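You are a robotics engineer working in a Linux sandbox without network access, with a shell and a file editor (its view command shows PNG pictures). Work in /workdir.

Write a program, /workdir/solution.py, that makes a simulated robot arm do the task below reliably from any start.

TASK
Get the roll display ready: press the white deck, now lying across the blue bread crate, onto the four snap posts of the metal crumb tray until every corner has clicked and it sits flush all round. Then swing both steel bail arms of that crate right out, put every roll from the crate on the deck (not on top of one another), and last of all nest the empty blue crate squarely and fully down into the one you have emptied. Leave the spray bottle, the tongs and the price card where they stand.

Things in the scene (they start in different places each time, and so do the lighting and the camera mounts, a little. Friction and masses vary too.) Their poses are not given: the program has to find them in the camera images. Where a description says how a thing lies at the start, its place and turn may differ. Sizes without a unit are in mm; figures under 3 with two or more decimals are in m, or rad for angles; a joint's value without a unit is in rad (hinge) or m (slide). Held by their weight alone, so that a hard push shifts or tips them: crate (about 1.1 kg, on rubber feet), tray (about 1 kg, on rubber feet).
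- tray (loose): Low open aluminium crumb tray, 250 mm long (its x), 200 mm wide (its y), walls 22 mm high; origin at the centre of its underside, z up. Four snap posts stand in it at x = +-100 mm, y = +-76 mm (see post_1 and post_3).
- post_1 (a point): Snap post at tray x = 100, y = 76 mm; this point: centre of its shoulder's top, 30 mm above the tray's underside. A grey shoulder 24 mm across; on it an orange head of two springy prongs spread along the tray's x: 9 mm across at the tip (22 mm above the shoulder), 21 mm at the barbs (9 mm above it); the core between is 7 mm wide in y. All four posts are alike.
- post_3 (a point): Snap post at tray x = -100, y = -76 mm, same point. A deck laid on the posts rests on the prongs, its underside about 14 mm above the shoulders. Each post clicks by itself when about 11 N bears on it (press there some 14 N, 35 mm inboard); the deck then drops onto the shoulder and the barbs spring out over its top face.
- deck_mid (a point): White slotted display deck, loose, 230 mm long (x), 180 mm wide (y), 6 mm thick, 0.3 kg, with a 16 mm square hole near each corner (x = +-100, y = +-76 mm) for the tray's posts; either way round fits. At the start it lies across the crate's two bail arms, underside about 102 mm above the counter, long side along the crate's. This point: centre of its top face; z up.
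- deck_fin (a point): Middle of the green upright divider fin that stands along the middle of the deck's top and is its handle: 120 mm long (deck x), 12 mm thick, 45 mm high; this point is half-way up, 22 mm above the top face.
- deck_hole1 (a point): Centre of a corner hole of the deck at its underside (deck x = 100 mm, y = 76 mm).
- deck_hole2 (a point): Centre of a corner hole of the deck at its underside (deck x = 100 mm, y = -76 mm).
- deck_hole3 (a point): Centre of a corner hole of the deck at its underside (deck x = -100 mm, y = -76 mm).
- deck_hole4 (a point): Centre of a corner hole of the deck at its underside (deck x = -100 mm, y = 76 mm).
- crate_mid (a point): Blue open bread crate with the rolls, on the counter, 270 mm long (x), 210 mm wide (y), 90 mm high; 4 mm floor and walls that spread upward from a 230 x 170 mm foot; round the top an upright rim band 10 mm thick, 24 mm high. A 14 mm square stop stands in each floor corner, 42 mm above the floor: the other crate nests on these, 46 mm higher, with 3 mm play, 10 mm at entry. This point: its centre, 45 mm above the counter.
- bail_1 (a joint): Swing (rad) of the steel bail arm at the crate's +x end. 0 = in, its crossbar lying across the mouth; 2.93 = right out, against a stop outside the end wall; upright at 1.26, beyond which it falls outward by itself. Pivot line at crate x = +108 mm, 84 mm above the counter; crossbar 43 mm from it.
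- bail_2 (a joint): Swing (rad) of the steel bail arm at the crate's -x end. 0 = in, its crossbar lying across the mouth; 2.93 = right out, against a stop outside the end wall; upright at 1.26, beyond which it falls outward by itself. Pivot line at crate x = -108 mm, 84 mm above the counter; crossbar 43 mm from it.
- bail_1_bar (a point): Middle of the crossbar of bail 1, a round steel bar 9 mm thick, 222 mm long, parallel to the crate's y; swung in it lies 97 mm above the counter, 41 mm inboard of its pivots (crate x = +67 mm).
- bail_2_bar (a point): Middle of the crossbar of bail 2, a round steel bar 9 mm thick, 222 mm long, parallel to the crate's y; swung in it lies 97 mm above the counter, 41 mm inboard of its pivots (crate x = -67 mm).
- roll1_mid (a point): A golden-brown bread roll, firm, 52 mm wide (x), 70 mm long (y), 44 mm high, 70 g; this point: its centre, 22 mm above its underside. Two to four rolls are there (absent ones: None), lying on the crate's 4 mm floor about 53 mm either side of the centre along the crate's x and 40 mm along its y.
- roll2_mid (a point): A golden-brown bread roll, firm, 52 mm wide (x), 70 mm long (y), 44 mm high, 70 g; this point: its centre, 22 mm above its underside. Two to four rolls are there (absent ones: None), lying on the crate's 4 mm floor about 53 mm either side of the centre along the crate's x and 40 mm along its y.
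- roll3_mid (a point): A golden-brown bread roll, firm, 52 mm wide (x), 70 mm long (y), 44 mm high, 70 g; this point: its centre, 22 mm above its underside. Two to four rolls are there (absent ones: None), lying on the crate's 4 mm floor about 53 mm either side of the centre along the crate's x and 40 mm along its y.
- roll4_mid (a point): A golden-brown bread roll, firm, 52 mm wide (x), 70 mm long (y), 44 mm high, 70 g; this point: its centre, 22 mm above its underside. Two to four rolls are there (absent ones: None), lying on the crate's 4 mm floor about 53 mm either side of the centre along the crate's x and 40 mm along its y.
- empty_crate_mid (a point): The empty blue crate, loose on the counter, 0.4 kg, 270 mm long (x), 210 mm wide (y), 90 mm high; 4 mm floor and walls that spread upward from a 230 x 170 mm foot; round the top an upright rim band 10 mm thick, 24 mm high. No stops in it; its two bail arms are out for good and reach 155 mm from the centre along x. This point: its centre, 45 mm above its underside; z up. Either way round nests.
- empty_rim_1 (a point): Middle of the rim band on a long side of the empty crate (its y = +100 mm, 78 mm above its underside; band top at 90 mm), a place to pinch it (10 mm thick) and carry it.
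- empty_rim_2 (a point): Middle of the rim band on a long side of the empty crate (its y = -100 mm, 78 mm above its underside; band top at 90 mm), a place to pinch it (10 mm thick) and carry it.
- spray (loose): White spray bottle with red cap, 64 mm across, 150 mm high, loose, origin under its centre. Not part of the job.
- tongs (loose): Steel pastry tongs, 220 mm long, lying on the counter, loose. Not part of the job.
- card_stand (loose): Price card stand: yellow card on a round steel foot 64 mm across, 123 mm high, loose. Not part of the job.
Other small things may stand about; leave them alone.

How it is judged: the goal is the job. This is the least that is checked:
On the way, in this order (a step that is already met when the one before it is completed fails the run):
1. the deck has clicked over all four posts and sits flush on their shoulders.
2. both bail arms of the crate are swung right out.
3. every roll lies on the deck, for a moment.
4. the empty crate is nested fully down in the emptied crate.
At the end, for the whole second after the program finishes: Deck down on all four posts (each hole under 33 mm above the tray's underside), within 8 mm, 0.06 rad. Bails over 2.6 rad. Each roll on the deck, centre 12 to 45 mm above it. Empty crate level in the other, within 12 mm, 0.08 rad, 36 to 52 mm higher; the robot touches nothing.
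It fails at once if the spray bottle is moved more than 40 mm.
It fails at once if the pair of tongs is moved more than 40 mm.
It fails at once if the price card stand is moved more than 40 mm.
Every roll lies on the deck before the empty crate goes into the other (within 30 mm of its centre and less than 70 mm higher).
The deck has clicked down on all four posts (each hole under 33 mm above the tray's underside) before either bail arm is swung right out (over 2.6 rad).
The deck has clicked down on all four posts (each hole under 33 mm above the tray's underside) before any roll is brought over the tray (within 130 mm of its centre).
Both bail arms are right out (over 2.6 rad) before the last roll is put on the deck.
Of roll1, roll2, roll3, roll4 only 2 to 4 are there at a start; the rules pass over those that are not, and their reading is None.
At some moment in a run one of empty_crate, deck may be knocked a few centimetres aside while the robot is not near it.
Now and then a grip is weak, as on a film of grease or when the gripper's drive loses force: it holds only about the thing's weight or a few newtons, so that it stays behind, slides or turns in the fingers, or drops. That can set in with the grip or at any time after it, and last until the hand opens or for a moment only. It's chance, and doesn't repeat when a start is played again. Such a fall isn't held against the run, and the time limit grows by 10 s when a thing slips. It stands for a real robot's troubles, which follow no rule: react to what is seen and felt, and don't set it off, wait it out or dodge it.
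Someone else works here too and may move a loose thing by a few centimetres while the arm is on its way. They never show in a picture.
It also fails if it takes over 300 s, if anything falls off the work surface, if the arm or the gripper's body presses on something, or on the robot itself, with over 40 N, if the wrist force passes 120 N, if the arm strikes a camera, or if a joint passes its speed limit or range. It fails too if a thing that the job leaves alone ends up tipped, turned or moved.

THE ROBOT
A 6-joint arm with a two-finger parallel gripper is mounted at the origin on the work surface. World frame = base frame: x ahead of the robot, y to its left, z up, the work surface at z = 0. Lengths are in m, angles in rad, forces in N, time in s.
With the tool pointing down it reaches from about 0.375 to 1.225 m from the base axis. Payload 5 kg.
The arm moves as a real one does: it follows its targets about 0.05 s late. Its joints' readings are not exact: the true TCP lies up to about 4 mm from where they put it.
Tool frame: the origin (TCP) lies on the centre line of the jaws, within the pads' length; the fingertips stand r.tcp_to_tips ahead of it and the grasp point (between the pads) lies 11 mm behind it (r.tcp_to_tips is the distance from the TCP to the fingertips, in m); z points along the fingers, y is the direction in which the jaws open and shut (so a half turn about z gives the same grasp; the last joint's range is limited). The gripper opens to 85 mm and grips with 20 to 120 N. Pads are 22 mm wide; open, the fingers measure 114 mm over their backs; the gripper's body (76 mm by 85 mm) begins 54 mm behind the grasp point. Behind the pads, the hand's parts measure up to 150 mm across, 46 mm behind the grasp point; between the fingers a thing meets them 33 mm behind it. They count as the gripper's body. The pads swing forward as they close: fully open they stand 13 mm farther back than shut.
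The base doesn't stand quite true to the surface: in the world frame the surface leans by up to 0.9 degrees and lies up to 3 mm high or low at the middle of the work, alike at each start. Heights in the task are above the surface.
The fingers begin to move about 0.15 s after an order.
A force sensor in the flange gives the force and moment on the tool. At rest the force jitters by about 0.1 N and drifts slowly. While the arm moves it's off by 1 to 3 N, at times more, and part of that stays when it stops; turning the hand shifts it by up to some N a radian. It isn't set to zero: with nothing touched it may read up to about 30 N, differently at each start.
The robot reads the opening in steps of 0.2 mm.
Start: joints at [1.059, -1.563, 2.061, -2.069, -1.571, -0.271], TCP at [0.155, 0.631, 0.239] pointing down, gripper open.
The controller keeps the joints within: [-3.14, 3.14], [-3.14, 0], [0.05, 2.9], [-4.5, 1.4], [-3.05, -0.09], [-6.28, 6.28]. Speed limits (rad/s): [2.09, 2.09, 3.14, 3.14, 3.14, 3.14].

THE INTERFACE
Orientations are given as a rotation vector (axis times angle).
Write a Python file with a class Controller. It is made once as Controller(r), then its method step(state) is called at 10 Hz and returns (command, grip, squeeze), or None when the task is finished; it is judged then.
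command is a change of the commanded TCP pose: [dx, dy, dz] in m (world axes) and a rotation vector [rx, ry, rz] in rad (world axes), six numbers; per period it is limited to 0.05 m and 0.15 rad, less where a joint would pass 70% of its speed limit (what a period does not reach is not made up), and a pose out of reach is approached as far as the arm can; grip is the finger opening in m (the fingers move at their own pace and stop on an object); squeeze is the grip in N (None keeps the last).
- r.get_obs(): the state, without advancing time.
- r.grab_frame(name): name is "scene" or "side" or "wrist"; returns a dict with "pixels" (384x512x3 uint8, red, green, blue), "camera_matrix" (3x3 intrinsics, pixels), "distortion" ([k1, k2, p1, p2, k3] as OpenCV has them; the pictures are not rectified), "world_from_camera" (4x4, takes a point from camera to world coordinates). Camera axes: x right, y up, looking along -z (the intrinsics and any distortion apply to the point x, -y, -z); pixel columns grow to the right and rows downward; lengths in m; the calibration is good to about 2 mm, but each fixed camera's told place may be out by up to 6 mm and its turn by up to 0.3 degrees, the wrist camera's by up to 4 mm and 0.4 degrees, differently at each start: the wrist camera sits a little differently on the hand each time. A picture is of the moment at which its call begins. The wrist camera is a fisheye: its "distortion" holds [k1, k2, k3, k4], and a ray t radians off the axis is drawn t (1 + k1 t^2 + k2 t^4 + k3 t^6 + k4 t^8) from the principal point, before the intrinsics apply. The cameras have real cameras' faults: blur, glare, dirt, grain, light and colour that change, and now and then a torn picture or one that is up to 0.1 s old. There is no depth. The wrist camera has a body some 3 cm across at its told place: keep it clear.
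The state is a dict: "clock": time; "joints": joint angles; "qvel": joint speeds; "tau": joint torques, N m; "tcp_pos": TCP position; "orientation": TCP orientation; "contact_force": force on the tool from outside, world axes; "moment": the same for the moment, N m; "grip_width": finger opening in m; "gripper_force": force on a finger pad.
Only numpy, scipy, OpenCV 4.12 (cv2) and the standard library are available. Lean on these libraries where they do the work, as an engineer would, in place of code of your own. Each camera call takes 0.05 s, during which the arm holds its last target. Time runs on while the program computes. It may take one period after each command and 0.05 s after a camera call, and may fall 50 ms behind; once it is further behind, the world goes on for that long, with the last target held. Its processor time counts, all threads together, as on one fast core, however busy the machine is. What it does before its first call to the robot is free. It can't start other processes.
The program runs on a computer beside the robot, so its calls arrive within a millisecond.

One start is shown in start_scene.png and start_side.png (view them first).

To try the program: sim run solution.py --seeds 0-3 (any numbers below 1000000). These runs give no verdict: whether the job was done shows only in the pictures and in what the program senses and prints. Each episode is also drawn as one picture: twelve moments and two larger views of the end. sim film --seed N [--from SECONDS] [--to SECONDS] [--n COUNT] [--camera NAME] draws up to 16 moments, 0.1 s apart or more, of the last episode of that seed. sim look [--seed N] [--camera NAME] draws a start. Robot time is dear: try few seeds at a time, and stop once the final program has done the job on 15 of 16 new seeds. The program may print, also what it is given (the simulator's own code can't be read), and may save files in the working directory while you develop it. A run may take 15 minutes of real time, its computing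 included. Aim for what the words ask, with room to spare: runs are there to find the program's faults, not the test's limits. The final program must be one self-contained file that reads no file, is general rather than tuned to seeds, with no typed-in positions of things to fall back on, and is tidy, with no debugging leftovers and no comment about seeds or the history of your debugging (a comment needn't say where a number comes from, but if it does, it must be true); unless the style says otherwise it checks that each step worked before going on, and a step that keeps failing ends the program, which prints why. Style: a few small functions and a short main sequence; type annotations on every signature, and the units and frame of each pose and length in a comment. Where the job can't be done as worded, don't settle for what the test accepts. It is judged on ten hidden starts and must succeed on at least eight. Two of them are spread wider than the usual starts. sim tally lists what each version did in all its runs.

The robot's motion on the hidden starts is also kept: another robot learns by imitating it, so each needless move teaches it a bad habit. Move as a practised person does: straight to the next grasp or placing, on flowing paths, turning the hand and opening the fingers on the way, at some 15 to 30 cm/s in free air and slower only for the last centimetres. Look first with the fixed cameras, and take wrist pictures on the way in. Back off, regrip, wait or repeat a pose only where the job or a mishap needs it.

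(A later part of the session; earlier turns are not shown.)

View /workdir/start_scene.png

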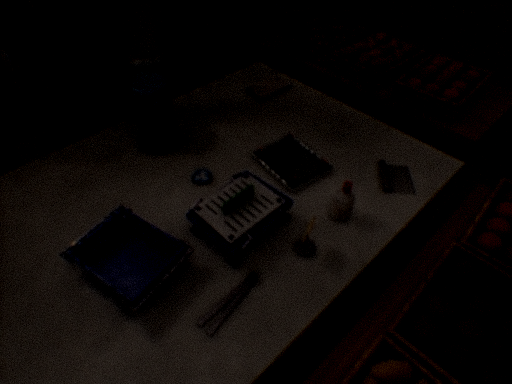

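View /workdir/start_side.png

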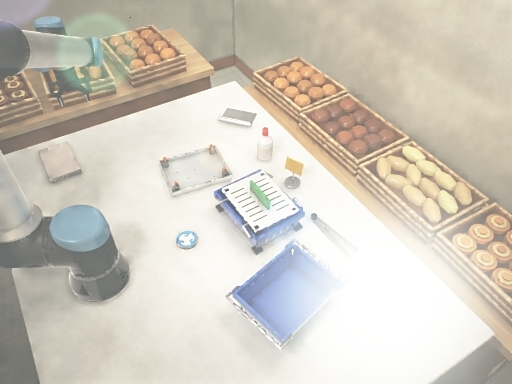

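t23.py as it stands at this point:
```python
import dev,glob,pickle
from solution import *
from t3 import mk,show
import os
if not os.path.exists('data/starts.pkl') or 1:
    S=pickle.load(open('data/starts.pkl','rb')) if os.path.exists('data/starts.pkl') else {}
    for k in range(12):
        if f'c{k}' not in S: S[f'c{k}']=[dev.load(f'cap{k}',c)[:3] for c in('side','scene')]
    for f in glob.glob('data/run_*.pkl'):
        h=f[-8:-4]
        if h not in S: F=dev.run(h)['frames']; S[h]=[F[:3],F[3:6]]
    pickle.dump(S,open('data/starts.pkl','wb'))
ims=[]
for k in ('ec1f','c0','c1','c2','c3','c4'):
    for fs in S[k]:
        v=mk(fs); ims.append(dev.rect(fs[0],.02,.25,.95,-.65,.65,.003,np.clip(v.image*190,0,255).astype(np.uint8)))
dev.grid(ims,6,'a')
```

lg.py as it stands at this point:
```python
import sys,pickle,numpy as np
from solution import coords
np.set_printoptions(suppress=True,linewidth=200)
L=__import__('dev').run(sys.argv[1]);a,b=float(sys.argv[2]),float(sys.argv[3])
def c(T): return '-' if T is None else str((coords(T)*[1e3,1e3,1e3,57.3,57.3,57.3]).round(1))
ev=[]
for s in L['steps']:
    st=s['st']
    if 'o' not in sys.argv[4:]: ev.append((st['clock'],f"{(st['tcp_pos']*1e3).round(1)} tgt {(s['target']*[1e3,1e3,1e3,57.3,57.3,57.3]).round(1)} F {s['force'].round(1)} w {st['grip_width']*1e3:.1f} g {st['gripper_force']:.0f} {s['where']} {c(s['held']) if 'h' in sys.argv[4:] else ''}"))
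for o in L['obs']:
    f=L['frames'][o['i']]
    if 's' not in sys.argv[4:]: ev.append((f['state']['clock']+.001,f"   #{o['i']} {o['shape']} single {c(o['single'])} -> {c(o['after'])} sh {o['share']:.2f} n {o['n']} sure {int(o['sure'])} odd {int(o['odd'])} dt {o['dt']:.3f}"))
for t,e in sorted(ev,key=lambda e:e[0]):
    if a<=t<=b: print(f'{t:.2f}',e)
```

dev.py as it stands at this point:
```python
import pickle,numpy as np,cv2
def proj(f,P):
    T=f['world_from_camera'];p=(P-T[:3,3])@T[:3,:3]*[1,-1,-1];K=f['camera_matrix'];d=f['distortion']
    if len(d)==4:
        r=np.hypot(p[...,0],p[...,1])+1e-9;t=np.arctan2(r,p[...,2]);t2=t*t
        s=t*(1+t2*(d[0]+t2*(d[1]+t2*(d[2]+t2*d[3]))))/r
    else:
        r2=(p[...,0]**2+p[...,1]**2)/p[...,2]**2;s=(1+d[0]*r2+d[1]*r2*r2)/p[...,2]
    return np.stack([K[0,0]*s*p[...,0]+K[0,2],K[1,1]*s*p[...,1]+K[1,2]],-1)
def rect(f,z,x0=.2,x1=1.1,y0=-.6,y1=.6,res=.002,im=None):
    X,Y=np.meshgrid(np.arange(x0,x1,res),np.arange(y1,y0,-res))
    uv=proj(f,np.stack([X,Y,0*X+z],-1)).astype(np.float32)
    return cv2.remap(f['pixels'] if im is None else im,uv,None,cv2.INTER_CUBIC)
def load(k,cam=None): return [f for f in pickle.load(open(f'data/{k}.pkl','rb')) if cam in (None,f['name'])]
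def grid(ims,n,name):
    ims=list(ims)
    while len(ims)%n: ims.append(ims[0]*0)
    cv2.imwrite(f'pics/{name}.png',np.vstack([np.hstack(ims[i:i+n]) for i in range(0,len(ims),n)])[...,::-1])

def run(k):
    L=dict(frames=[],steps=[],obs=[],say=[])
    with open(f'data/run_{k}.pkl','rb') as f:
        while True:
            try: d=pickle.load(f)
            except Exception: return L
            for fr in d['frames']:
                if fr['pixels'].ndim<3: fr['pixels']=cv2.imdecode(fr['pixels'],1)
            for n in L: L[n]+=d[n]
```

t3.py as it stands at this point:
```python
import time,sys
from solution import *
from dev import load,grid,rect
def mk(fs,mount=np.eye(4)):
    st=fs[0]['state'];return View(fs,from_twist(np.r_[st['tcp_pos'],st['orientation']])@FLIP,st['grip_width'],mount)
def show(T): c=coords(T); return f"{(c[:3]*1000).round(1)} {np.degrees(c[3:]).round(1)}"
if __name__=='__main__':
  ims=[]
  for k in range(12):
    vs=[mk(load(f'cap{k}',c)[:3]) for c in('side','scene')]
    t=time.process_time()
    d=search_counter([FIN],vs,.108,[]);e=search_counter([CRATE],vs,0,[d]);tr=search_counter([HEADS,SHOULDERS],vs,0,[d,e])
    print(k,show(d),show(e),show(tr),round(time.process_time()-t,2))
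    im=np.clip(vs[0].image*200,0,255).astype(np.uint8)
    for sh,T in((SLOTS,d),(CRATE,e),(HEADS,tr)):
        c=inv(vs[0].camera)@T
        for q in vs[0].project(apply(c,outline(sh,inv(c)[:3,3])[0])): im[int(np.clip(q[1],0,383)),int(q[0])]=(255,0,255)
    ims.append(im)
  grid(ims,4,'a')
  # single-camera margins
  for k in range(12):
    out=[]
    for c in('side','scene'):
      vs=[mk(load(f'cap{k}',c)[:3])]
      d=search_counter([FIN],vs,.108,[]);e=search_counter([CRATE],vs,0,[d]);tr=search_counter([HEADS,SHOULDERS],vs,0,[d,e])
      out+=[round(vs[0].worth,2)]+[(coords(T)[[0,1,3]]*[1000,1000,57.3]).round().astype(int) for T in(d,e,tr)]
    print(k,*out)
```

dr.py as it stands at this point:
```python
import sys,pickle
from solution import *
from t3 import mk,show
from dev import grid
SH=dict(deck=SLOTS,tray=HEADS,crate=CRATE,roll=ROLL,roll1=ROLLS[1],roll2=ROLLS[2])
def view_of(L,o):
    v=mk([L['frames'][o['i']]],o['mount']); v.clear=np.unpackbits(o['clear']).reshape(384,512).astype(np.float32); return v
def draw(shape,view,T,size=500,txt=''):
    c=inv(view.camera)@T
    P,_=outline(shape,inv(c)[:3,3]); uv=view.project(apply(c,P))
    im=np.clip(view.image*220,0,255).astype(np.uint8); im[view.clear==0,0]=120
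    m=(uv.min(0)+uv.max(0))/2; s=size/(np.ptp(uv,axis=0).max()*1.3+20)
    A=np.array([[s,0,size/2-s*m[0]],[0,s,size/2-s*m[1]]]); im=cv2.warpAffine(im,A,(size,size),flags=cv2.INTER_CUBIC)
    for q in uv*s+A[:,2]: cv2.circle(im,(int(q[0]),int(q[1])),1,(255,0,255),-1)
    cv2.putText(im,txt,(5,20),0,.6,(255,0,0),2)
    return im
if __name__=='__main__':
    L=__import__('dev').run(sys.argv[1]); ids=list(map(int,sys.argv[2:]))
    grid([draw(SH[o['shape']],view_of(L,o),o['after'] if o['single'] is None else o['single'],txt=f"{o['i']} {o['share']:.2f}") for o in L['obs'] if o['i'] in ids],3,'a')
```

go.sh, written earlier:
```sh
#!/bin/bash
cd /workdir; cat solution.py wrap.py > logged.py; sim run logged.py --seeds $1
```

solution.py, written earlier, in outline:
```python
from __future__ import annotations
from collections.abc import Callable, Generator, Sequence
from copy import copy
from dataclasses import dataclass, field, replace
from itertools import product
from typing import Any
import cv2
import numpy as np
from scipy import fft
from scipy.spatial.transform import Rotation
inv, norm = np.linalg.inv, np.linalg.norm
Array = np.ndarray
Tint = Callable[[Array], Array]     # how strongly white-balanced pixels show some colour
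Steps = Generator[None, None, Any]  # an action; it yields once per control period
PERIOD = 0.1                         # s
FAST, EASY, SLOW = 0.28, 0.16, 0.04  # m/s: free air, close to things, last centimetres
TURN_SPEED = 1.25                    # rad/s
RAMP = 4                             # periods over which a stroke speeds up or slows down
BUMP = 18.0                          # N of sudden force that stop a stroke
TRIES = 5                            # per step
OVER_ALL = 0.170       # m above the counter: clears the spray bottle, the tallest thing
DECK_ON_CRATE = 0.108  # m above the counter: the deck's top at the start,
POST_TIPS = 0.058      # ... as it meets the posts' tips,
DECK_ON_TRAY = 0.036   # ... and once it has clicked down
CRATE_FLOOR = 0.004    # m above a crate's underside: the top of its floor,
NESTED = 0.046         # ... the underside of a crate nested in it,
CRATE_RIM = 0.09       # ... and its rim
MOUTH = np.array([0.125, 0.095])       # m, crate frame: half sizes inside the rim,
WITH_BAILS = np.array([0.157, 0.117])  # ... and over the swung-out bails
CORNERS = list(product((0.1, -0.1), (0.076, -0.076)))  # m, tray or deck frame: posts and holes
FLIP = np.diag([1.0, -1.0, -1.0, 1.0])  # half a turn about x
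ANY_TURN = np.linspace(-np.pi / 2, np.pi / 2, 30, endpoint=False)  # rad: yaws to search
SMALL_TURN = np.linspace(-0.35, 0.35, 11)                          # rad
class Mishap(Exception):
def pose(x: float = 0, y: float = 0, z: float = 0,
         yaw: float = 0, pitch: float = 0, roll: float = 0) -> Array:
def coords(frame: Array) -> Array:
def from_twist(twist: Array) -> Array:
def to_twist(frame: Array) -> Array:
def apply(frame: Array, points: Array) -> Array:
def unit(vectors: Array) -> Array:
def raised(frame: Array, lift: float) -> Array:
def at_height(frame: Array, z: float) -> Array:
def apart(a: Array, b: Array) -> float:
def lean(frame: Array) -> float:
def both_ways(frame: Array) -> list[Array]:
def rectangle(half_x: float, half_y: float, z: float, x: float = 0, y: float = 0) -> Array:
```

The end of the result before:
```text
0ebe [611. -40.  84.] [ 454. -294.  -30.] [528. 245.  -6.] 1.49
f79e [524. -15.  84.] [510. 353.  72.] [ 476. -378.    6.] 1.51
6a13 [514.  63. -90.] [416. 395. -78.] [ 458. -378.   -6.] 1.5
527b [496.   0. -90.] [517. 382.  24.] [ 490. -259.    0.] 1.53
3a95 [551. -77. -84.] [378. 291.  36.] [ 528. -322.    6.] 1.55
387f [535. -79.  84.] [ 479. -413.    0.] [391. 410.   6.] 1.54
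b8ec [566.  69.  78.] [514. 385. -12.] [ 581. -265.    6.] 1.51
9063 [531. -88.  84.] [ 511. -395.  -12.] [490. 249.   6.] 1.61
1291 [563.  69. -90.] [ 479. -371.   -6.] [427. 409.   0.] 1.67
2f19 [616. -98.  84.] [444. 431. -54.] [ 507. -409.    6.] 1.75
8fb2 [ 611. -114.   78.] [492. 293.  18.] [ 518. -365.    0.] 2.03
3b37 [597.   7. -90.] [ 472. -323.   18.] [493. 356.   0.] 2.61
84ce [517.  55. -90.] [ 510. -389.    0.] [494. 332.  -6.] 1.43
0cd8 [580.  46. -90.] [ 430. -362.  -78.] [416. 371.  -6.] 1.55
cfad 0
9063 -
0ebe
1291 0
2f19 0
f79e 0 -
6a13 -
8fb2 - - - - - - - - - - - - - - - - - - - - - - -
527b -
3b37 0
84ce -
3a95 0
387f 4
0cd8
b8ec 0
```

```bash
cd /workdir && (cat solution.py wrap.py; cat <<'E'
_L=Controller
class Controller(_L):
    def __init__(s,r):
        super().__init__(r); j=s.job; j.tray=Track(HEADS,pose(.85,-.25*np.sign(j.tray.frame[1,3]),0,1),j.tray.play)
    def step(s,st):
        return None if s.job.waiting else super().step(st)
E
) > wrongtray.py; sim run wrongtray.py --seeds 312,306,305,308 | grep -v "drawn\|mount"; python3 t23.py; rm data/run_*; ./go.sh 312,315-321 | grep -v "drawn\|mount"
```

```text
seed 312: ran (31.26 s, 1.51 s of it while the program computed)
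  peaks (forces smoothed over 0.04 s; joint_speed as a share of its limit): {'wrist_N': 54.28, 'joint_speed': 0.45}; upsets: ['tray was moved 31 mm at 17.5 s', 'empty_crate knocked at 22.1 s']
  printed:
    log 8fb2
    9.8 s, trying to fit the deck: the tray's posts were not seen
    19.1 s, trying to fit the deck: the deck sits on the posts' tips
seed 306: ran (26.84 s, 1.49 s of it while the program computed)
  peaks (forces smoothed over 0.04 s; joint_speed as a share of its limit): {'wrist_N': 55.78, 'joint_speed': 0.43}; upsets: ['tray was moved 31 mm at 16.7 s']
  printed:
    log 6a13
    8.8 s, trying to fit the deck: the tray's posts were not seen
seed 305: ran (28.03 s, 1.53 s of it while the program computed)
  peaks (forces smoothed over 0.04 s; joint_speed as a share of its limit): {'wrist_N': 58.55, 'joint_speed': 0.49}; upsets: ['tray was moved 32 mm at 5.2 s', 'empty_crate knocked at 19.4 s']
  printed:
    log 527b
    9.1 s, trying to fit the deck: the tray's posts were not seen
seed 308: ran (27.42 s, 1.57 s of it while the program computed)
  peaks (forces smoothed over 0.04 s; joint_speed as a share of its limit): {'wrist_N': 56.73, 'joint_speed': 0.38}; upsets: ['tray was moved 21 mm at 3.0 s']
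  printed:
    log 9063
    8.9 s, trying to fit the deck: the tray's posts were not seen
4 run
seed 312: ran (62.33 s, 1.07 s of it while the program computed)
  peaks (forces smoothed over 0.04 s; joint_speed as a share of its limit): {'wrist_N': 52.23, 'joint_speed': 0.53}; upsets: ['tray was moved 31 mm at 9.7 s', 'empty_crate knocked at 22.1 s']
  printed:
    log 8fb2
    11.2 s, trying to fit the deck: the deck sits on the posts' tips
seed 315: ran (39.63 s, 1.02 s of it while the program computed)
  peaks (forces smoothed over 0.04 s; joint_speed as a share of its limit): {'wrist_N': 56.42, 'joint_speed': 0.5}
  printed:
    log 814e
seed 316: ran (73.66 s, 1.01 s of it while the program computed)
  peaks (forces smoothed over 0.04 s; joint_speed as a share of its limit): {'wrist_N': 54.49, 'joint_speed': 0.53}; upsets: ['tray was moved 19 mm at 10.0 s', 'empty_crate knocked at 18.8 s']
  printed:
    log 215a
    11.4 s, trying to fit the deck: the deck sits on the posts' tips
seed 317: ran (26.46 s, 1.11 s of it while the program computed)
  peaks (forces smoothed over 0.04 s; joint_speed as a share of its limit): {'wrist_N': 48.2, 'joint_speed': 0.54}; upsets: ['tray was moved 32 mm at 8.2 s']
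  printed:
    log 41de
    9.8 s, trying to fit the deck: the hand ran into something
    13.5 s, trying to fit the deck: the hand ran into something
    17.2 s, trying to fit the deck: the hand ran into something
    20.9 s, trying to fit the deck: the hand ran into something
    24.6 s, trying to fit the deck: the hand ran into something
    Stopping: could not fit the deck in 5 tries
seed 318: ran (57.63 s, 0.97 s of it while the program computed)
  peaks (forces smoothed over 0.04 s; joint_speed as a share of its limit): {'wrist_N': 56.1, 'joint_speed': 0.54}; upsets: ['deck knocked at 39.6 s']
  printed:
    log 54dc
seed 319: ran (69.43 s, 1.23 s of it while the program computed)
  peaks (forces smoothed over 0.04 s; joint_speed as a share of its limit): {'wrist_N': 55.97, 'joint_speed': 0.52}; upsets: ['tray was moved 15 mm at 9.5 s', 'empty_crate knocked at 25.2 s']
  printed:
    log 73cd
    11.2 s, trying to fit the deck: the deck sits on the posts' tips
seed 320: ran (65.1 s, 1.25 s of it while the program computed)
  peaks (forces smoothed over 0.04 s; joint_speed as a share of its limit): {'wrist_N': 52.95, 'joint_speed': 0.53}; upsets: ['deck knocked at 52.5 s']
  printed:
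    log 8152
seed 321: ran (63.53 s, 1.23 s of it while the program computed)
  peaks (forces smoothed over 0.04 s; joint_speed as a share of its limit): {'wrist_N': 53.31, 'joint_speed': 0.55}; upsets: ['empty_crate knocked at 28.3 s']
  printed:
    log d3cd
8 run
```

```bash
cd /workdir && python3 lg.py 41de 5 14 h | ./sq | cut -c1-200| awk '/#/||NR%2==0'; python3 lg.py 814e 0 40 s | ./sq | awk '{print $1, $(NF)}' | awk '{split($2,a,"/"); k=a[1]"/"a[2]; if(k!=p) printf "%s %s; ",$1,k; p=k}'; ls -t pics/film*315.png | head -1 | xargs -I{} cp {} pics/a.png
```

View /workdir/pics/a.png

```text
5.11 [525.9 28.6 195.5] tgt [526.1 28.7 177. -84.1 -0.1 0.6] F [1.9 -2.9 8.5] w 45.1 g 0 /take_deck/reach/move/run -
5.31 [526.2 28.7 170.6] tgt [526.4 28.7 154.3 -84.1 -0.1 0.6] F [2. -1.9 8.7] w 45.1 g 0 /take_deck/reach/move/run -
5.51 [526.5 28.6 148.3] tgt [526.6 28.6 135.1 -84.1 -0.1 0.6] F [2.3 -1.5 7.9] w 45.1 g 0 /take_deck/reach/run -
5.71 [526.5 28.7 131.9] tgt [526.7 28.6 126.8 -84.1 -0.1 0.6] F [1.8 -2.7 7.9] w 45.1 g 0 /take_deck/pinch/grip -
5.91 [526.5 28.7 126.6] tgt [526.7 28.6 126.8 -84.1 -0.1 0.6] F [2.3 -2.5 8.1] w 39.2 g 0 /take_deck/pinch/grip -
6.11 [526.7 28.6 126.9] tgt [526.7 28.6 126.8 -84.1 -0.1 0.6] F [-0.2 -2.3 12.8] w 11.3 g 68 /take_deck/pinch/grip -
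6.31 [526.4 28.7 128.5] tgt [526.7 28.6 137.5 -84.1 -0.1 0.6] F [2.2 -2.1 4. ] w 11.3 g 68 /take_deck/lift/move/run [-0.3 0.3 -15.2 -0. 0.3 -0.2]
6.31 #14 tray [418.7 -229.2 1.6 -3. -0.2 0.1] -> [418.5 -229.3 1.8 -3.1 -0.2 0.2] sh 0.94 n 104 sure 1 odd 0
6.46 [526.2 28.8 133.7] tgt [526.7 28.6 148.2 -84.1 -0.1 0.6] F [2.8 -2.2 3.6] w 11.3 g 68 /take_deck/lift/move/run [-0.3 0.3 -15.2 -0. 0.3 -0.2]
6.56 #15 tray [418.9 -229.2 2.2 -3.1 -0.1 -0.1] -> [418.6 -229.2 1.9 -3.1 -0.2 0.1] sh 0.91 n 104 sure 1 odd 0
6.81 [526.4 28.7 169.8] tgt [526.7 28.6 187.4 -82.4 -0.1 0.6] F [3.1 -2.7 4.1] w 11.3 g 68 /bring_deck/run [-0.3 0.3 -15.2 -0. 0.3 -0.2]
6.81 #16 tray [418.7 -229.1 2.3 -3.1 -0.1 -0.1] -> [418.7 -229.2 2. -3.1 -0.2 0.1] sh 0.92 n 102 sure 1 odd 0
6.96 [526.3 28.7 182.2] tgt [526.7 28.6 194.5 -79. -0.2 0.6] F [2.2 -2.2 2.6] w 11.3 g 68 /bring_deck/run [-0.3 0.3 -15.2 -0. 0.3 -0.2]
6.96 #17 tray [419.1 -229.2 2.6 -3. -0.1 0. ] -> [418.7 -229.2 2.2 -3.1 -0.2 0.1] sh 0.92 n 102 sure 1 odd 0
7.11 [526.3 28.7 191. ] tgt [526.7 28.6 198.1 -74. -0.2 0.6] F [1.7 -2.1 3.1] w 11.3 g 68 /bring_deck/run [-0.3 0.3 -15.2 -0. 0.3 -0.2]
7.21 #18 tray [419.8 -229.1 2.3 -2.6 -0.3 0.1] -> [418.8 -229.1 2.2 -3. -0.2 0.1] sh 0.95 n 100 sure 1 odd 0
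7.46 [526.4 28.7 197.8] tgt [524.2 22.8 197.9 -53.7 -0.3 0.5] F [4. -2. 3.5] w 11.3 g 68 /bring_deck/carry/move/run [-0.3 0.3 -15.2 -0. 0.3 -0.2]
7.46 #19 tray [419.9 -229.1 2.8 -2.6 -0.2 0. ] -> [418.9 -229.2 2.2 -3. -0.3 0.1] sh 1.00 n 84 sure 1 odd 0
7.61 [525.1 25.6 197.7] tgt [519.3 11. 197.4 -46.9 -0.3 0.5] F [4.9 -0.8 3.7] w 11.3 g 68 /bring_deck/carry/move/run [-0.3 0.3 -15.2 -0. 0.3 -0.2]
7.61 #20 tray [419.2 -229. 2.7 -2.8 -0.1 0.1] -> [419. -229.1 2.3 -3. -0.3 0.1] sh 1.00 n 78 sure 1 odd 0
7.76 [521.3 16.5 197.3] tgt [511.9 -6.6 196.7 -40.2 -0.3 0.4] F [5.7 -0.3 5.2] w 11.3 g 68 /bring_deck/carry/move/run [-0.3 0.3 -15.2 -0.1 0.3 -0.1]
7.76 #21 tray [418.8 -229. 3.4 -2.9 -0.1 0.1] -> [419. -229.1 2.4 -3. -0.3 0.1] sh 1.00 n 78 sure 1 odd 0
7.91 [515.1 1.5 196.8] tgt [502.1 -30.1 195.8 -33.4 -0.4 0.4] F [5.7 1. 4.1] w 11.3 g 68 /bring_deck/carry/move/run [-0.3 0.3 -15.3 -0.1 0.3 -0.2]
7.91 #22 tray [417.7 -229.4 2.8 -3.1 -0.1 0.2] -> [418.9 -229.1 2.5 -3. -0.3 0.1] sh 1.00 n 78 sure 1 odd 0
8.06 [506.4 -19.3 196. ] tgt [492.2 -53.6 195. -26.6 -0.4 0.4] F [6. 2.2 4.1] w 11.3 g 68 /bring_deck/carry/move/run [-0.4 0.3 -15.3 -0.1 0.3 -0.2]
8.06 #23 tray [416.9 -229.6 2.8 -3.2 -0.1 0. ] -> [418.9 -229.1 2.6 -3. -0.2 0.1] sh 0.99 n 78 sure 1 odd 0
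8.21 [496.6 -42.9 195.1] tgt [482.4 -77.1 194.1 -19.8 -0.4 0.4] F [7.5 2.1 5.3] w 11.3 g 68 /bring_deck/carry/move/run [-0.4 0.4 -15.2 -0.1 0.3 -0.2]
8.21 #24 tray [416.4 -229.8 2.7 -3.3 -0.1 0.1] -> [418.8 -229.1 2.6 -3. -0.2 0.1] sh 0.96 n 78 sure 1 odd 0
8.36 [486.7 -66.4 194.2] tgt [472.5 -100.6 193.2 -13.1 -0.5 0.3] F [7.8 3.3 4.2] w 11.3 g 68 /bring_deck/carry/move/run [-0.4 0.3 -15.2 -0.1 0.4 -0.1]
8.36 #25 tray [427.8 -200.9 2. -3.6 0. -0. ] -> [418.8 -229.1 2.6 -3. -0.2 0.1] sh 0.92 n 52 sure 0 odd 1
8.51 [476.9 -89.9 193.3] tgt [465. -117. 192. -8.1 -0.5 0.2] F [5.8 2.9 5.5] w 11.3 g 68 /bring_deck/carry/move/run [-0.4 0.3 -15.2 -0.1 0.4 -0.1]
8.51 #26 tray [426.9 -201.2 1.9 -3.4 0. -0.1] -> [427.4 -201. 2. -3.5 0. -0.1] sh 1.00 n 52 sure 1 odd 0
8.66 [468.2 -109.6 192.3] tgt [457.5 -133.3 191. -4.8 -0.4 0.2] F [7. 1.8 4. ] w 11.3 g 68 /bring_deck/carry/move/run [-0.4 0.3 -15.2 -0.1 0.4 -0.1]
8.66 #27 tray [426.4 -200.8 2.6 -3. 0.1 -0.1] -> [427.1 -201. 2.3 -3.3 0. -0.1] sh 1.00 n 43 sure 1 odd 0
8.81 [460.7 -125.7 191.2] tgt [449.9 -149.5 189.9 -3.2 -0.4 0.1] F [6.6 3. 3.4] w 11.3 g 68 /bring_deck/carry/move/run [-0.4 0.3 -15.2 -0.1 0.4 -0.1]
9.11 [445.6 -158.3 189.1] tgt [435. -183.4 181.7 -3.2 -0.3 0. ] F [6.8 3.2 5.5] w 11.3 g 68 /bring_deck/carry/move/run [-0.4 0.3 -15.2 -0.1 0.3 -0.1]
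9.41 [432.2 -190. 174.4] tgt [427. -201.2 148.4 -3.2 -0.4 0. ] F [5.2 1.6 7.2] w 11.3 g 68 /bring_deck/carry/move/run [1.7 0.6 -15.9 -0. 0.4 -0.1]
9.66 [427.4 -201.9 134.5] tgt [426.7 -201.5 102.8 -3.2 -0.4 0. ] F [5.5 1.8 6.6] w 11.3 g 68 /snap_deck/set_down/run [1.7 0.6 -15.9 -0.1 0.4 -0.1]
9.86 [427.7 -202.2 110.3] tgt [426.7 -201.3 122.4 -3.2 -0.4 0. ] F [3.7 9. 34.5] w 11.3 g 89 back_off [1.7 0.6 -15.9 -0.1 0.4 -0.1]
10.06 [426.4 -201.1 128.1] tgt [426.7 -201.3 148.3 -3.2 -0.4 0. ] F [5.3 2.4 3.2] w 11.3 g 68 back_off [1.7 0.6 -15.9 -0.1 0.4 -0.1]
10.26 [426.5 -201.2 156. ] tgt [426.7 -201.3 177.8 -3.2 -0.4 0. ] F [5.8 0.9 3.5] w 11.3 g 68 back_off [1.7 0.6 -15.9 -0.1 0.4 -0.1]
10.46 [428.1 -198. 183.7] tgt [434.9 -182.3 195.1 -3.2 -0.4 0. ] F [6.2 1.4 4.3] w 11.3 g 68 /step_back/carry/move/run [1.8 0.6 -15.8 -0. 0.4 -0.1]
10.71 [439.5 -172.1 196.4] tgt [454.3 -137.8 196.1 -3.2 -0.4 0. ] F [5.5 0.4 5.5] w 11.3 g 68 /step_back/carry/move/run [1.7 0.6 -15.9 -0. 0.4 -0.1]
10.96 [460.3 -124. 195. ] tgt [476.4 -86.9 192.9 -3.2 -0.4 0. ] F [5.3 2.8 5.5] w 11.3 g 68 /step_back/carry/move/run [1.8 0.6 -15.8 -0.1 0.5 -0.1]
11.21 [482.3 -73.2 191.8] tgt [498.5 -36.1 189.8 -3.2 -0.4 0. ] F [5.5 1.2 3.8] w 11.3 g 68 /step_back/carry/move/run [1.8 0.6 -15.8 -0.1 0.5 -0.1]
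11.46 [504.4 -22.4 188.7] tgt [515.1 2. 187.1 -3.2 -0.5 0. ] F [5.4 2.6 4.5] w 11.3 g 68 /bring_deck/carry/move/run [1.8 0.7 -15.8 -0.1 0.5 -0.1]
11.61 #38 tray [428.6 -201.5 2. -2.8 0. -0.1] -> [428.6 -201.5 2. -2.8 0. -0.1] sh 1.00 n 52 sure 0 odd 0
11.76 #39 tray [428.8 -201.8 1.9 -3. 0. -0.1] -> [428.7 -201.6 1.9 -2.9 0. -0.1] sh 1.00 n 52 sure 1 odd 0
11.91 #40 tray [428.6 -201.9 1.6 -3. 0. -0.1] -> [428.7 -201.7 1.8 -2.9 0. -0.1] sh 1.00 n 52 sure 1 odd 0
12.06 #41 tray [428.8 -201.5 1.6 -3.3 0. -0.1] -> [428.7 -201.7 1.7 -3. 0. -0.1] sh 1.00 n 52 sure 1 odd 0
12.21 #42 tray [429. -201.4 1.7 -3.5 0. -0.1] -> [428.8 -201.7 1.7 -3.2 0. -0.1] sh 1.00 n 52 sure 1 odd 0
12.36 #43 tray [429. -201.7 1.8 -3.5 0. -0.1] -> [428.8 -201.7 1.7 -3.2 0. -0.1] sh 0.94 n 52 sure 1 odd 0
12.51 #44 tray [428.1 -201.6 1.9 -3.1 0. -0.1] -> [428.7 -201.7 1.7 -3.2 0.1 -0.1] sh 1.00 n 52 sure 1 odd 0
12.81 [448.4 -152. 186.7] tgt [435.2 -182.8 180.8 -3.2 -0.4 -0. ] F [5.8 3.3 3.7] w 11.3 g 69 /bring_deck/carry/move/run [1.7 0.6 -15.9 -0.1 0.5 -0.1]
13.11 [432.3 -189.9 173.8] tgt [426.9 -201.9 148.1 -3.2 -0.4 -0. ] F [5.7 2.6 4.6] w 11.3 g 69 /bring_deck/carry/move/run [1.7 0.6 -15.8 -0.1 0.5 -0.1]
13.36 [427.3 -202.6 134.2] tgt [426.8 -202. 102.2 -3.2 -0.4 0. ] F [5.5 0.4 6.2] w 11.3 g 69 /snap_deck/set_down/run [1.7 0.6 -15.9 -0.1 0.4 -0.1]
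13.56 [427.8 -202.9 109.9] tgt [426.7 -201.9 122. -3.2 -0.4 0. ] F [3.1 8.9 38.1] w 11.3 g 94 back_off [1.7 0.6 -15.9 -0.1 0.4 -0.1]
13.76 [426.4 -201.7 127.7] tgt [426.7 -201.9 148. -3.2 -0.4 0. ] F [5.2 1.5 4.7] w 11.3 g 69 back_off [1.7 0.6 -15.9 -0.1 0.4 -0.1]
13.96 [426.5 -201.8 155.8] tgt [426.7 -201.9 177.7 -3.2 -0.4 0. ] F [6.3 1.5 4.7] w 11.3 g 69 back_off [1.7 0.6 -15.9 -0.1 0.4 -0.1]
1.32 /take_deck; 6.92 /bring_deck; 9.72 /snap_deck; 12.72 /seat_corners; 12.88 swing_bail/reach; 15.22 swing_bail/trace; 16.12 swing_bail/move; 16.32 swing_bail/; 16.43 swing_bail/reach; 18.77 swing_bail/trace; 19.68 swing_bail/move; 19.88 swing_bail/; 19.98 /take_roll; 23.23 /lay_roll; 26.93 crate_is_empty/move; 28.23 /reach; 31.62 /pinch; 32.12 /bring_crate; 35.38 /lower_crate; 37.83 /run; 38.12 /confirm; 38.27 0/;
```

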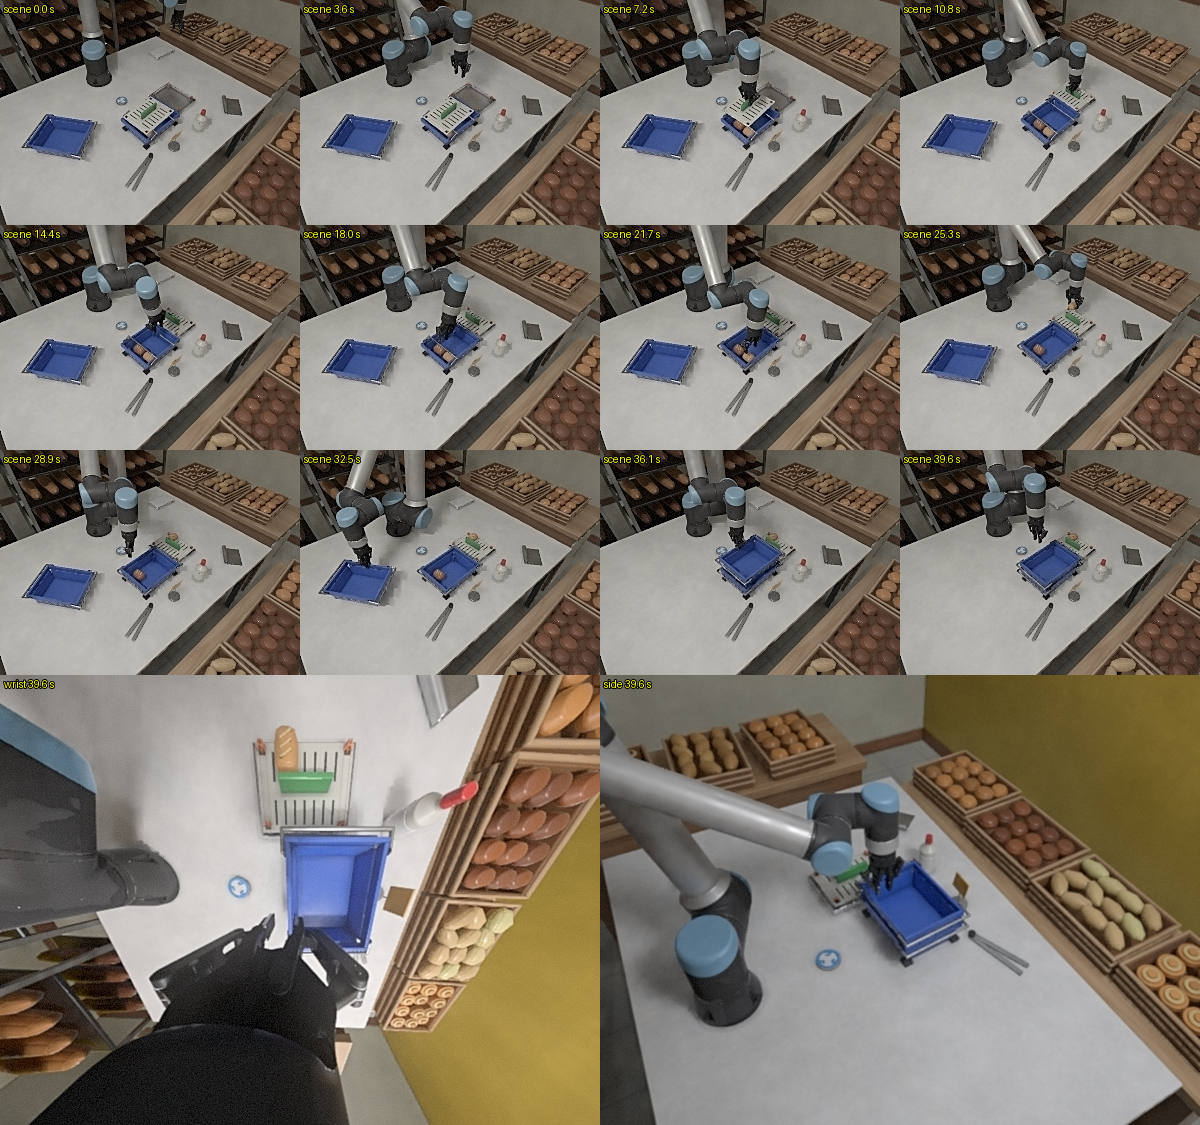

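```bash
cd /workdir && cat > t33.py <<'E'
import dev,glob,sys
from solution import *
from t3 import mk,show
from dr import draw
np.set_printoptions(suppress=True)
L=dev.run('814e'); mount=L['obs'][-1]['mount']; ims=[]
for t in (19.9,28.2):
    i=min(range(len(L['frames'])),key=lambda i:abs(L['frames'][i]['state']['clock']-t))
    crate=[o['after'] for o in L['obs'] if o['shape']=='crate' and o['i']<=i][-1]
    v=mk([L['frames'][i]],mount); floor=crate@pose(z=.004); ims.append(draw(CRATE,v,crate))
    for sc,g in search(ROLL,v,floor,.1,ANY_TURN[::2],count=4):
        f=[measure(s,v,g,lying(.002,.01)) for s in ROLLS]
        print(t,round(sc,2),show(inv(crate)@g),[r and round(r.share,2) for r in f],[r and len(r.points) for r in f],np.percentile(colour_at(v,orange,g,oval(.014,.018,.033)),25).round(2) if len(colour_at(v,orange,g,oval(.014,.018,.033))) else None)
dev.grid(ims,2,'a')
for f in glob.glob('data/run_*.pkl'):
    L=dev.run(f[-8:-4]); d=[o for o in L['obs'] if o['shape']=='deck'][4]['after']; c=[o['after'] for o in L['obs'] if o['shape']=='crate']
    if c: print(show(inv(c[4])@d))
E
python3 t33.py
```

View /workdir/pics/a.png

```text
19.9 0.4 [57.6 45.5  4. ] [-6.  0.  0.] [0.97, 0.61, 0.97] [37, 36, 40] 0.33
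19.9 0.3 [ 60.6 -42.4   4. ] [6. 0. 0.] [1.0, None, 0.75] [46, None, 38] 0.25
19.9 0.07 [-6.1  3.   4. ] [6. 0. 0.] [None, None, None] [None, None, None] -0.37
19.9 0.07 [-12.1  48.5   4. ] [-6.  0.  0.] [None, None, None] [None, None, None] -0.36
28.2 0.01 [100.   87.9   4. ] [-90.   0.   0.] [None, None, None] [None, None, None] -0.24
28.2 0.0 [  90.9 -100.     4. ] [18.  0.  0.] [None, None, None] [None, None, None] None
28.2 0.0 [-18.2 100.    4. ] [-6.  0.  0.] [None, None, None] [None, None, None] -0.28
28.2 0.0 [  36.4 -100.     4. ] [6. 0. 0.] [None, None, None] [None, None, None] -0.3
[  7.5 -10.4 107.8] [ 3.5 -0.1  0. ]
[  6.  -12.4 110.5] [-2.2  0.  -0. ]
[  5.4   3.5 108.6] [ 2.9  0.  -0.8]
[ -4.4   7.3 112.1] [-1.7  0.1  0.6]
[ -5.6 -11.7 111.4] [-3.  -0.1 -0.6]
[-12.6  -0.5 110.2] [ 0.2 -0.2  0.5]
[  5.5  -2.6 113.1] [-3.  -0.3  0.3]
```

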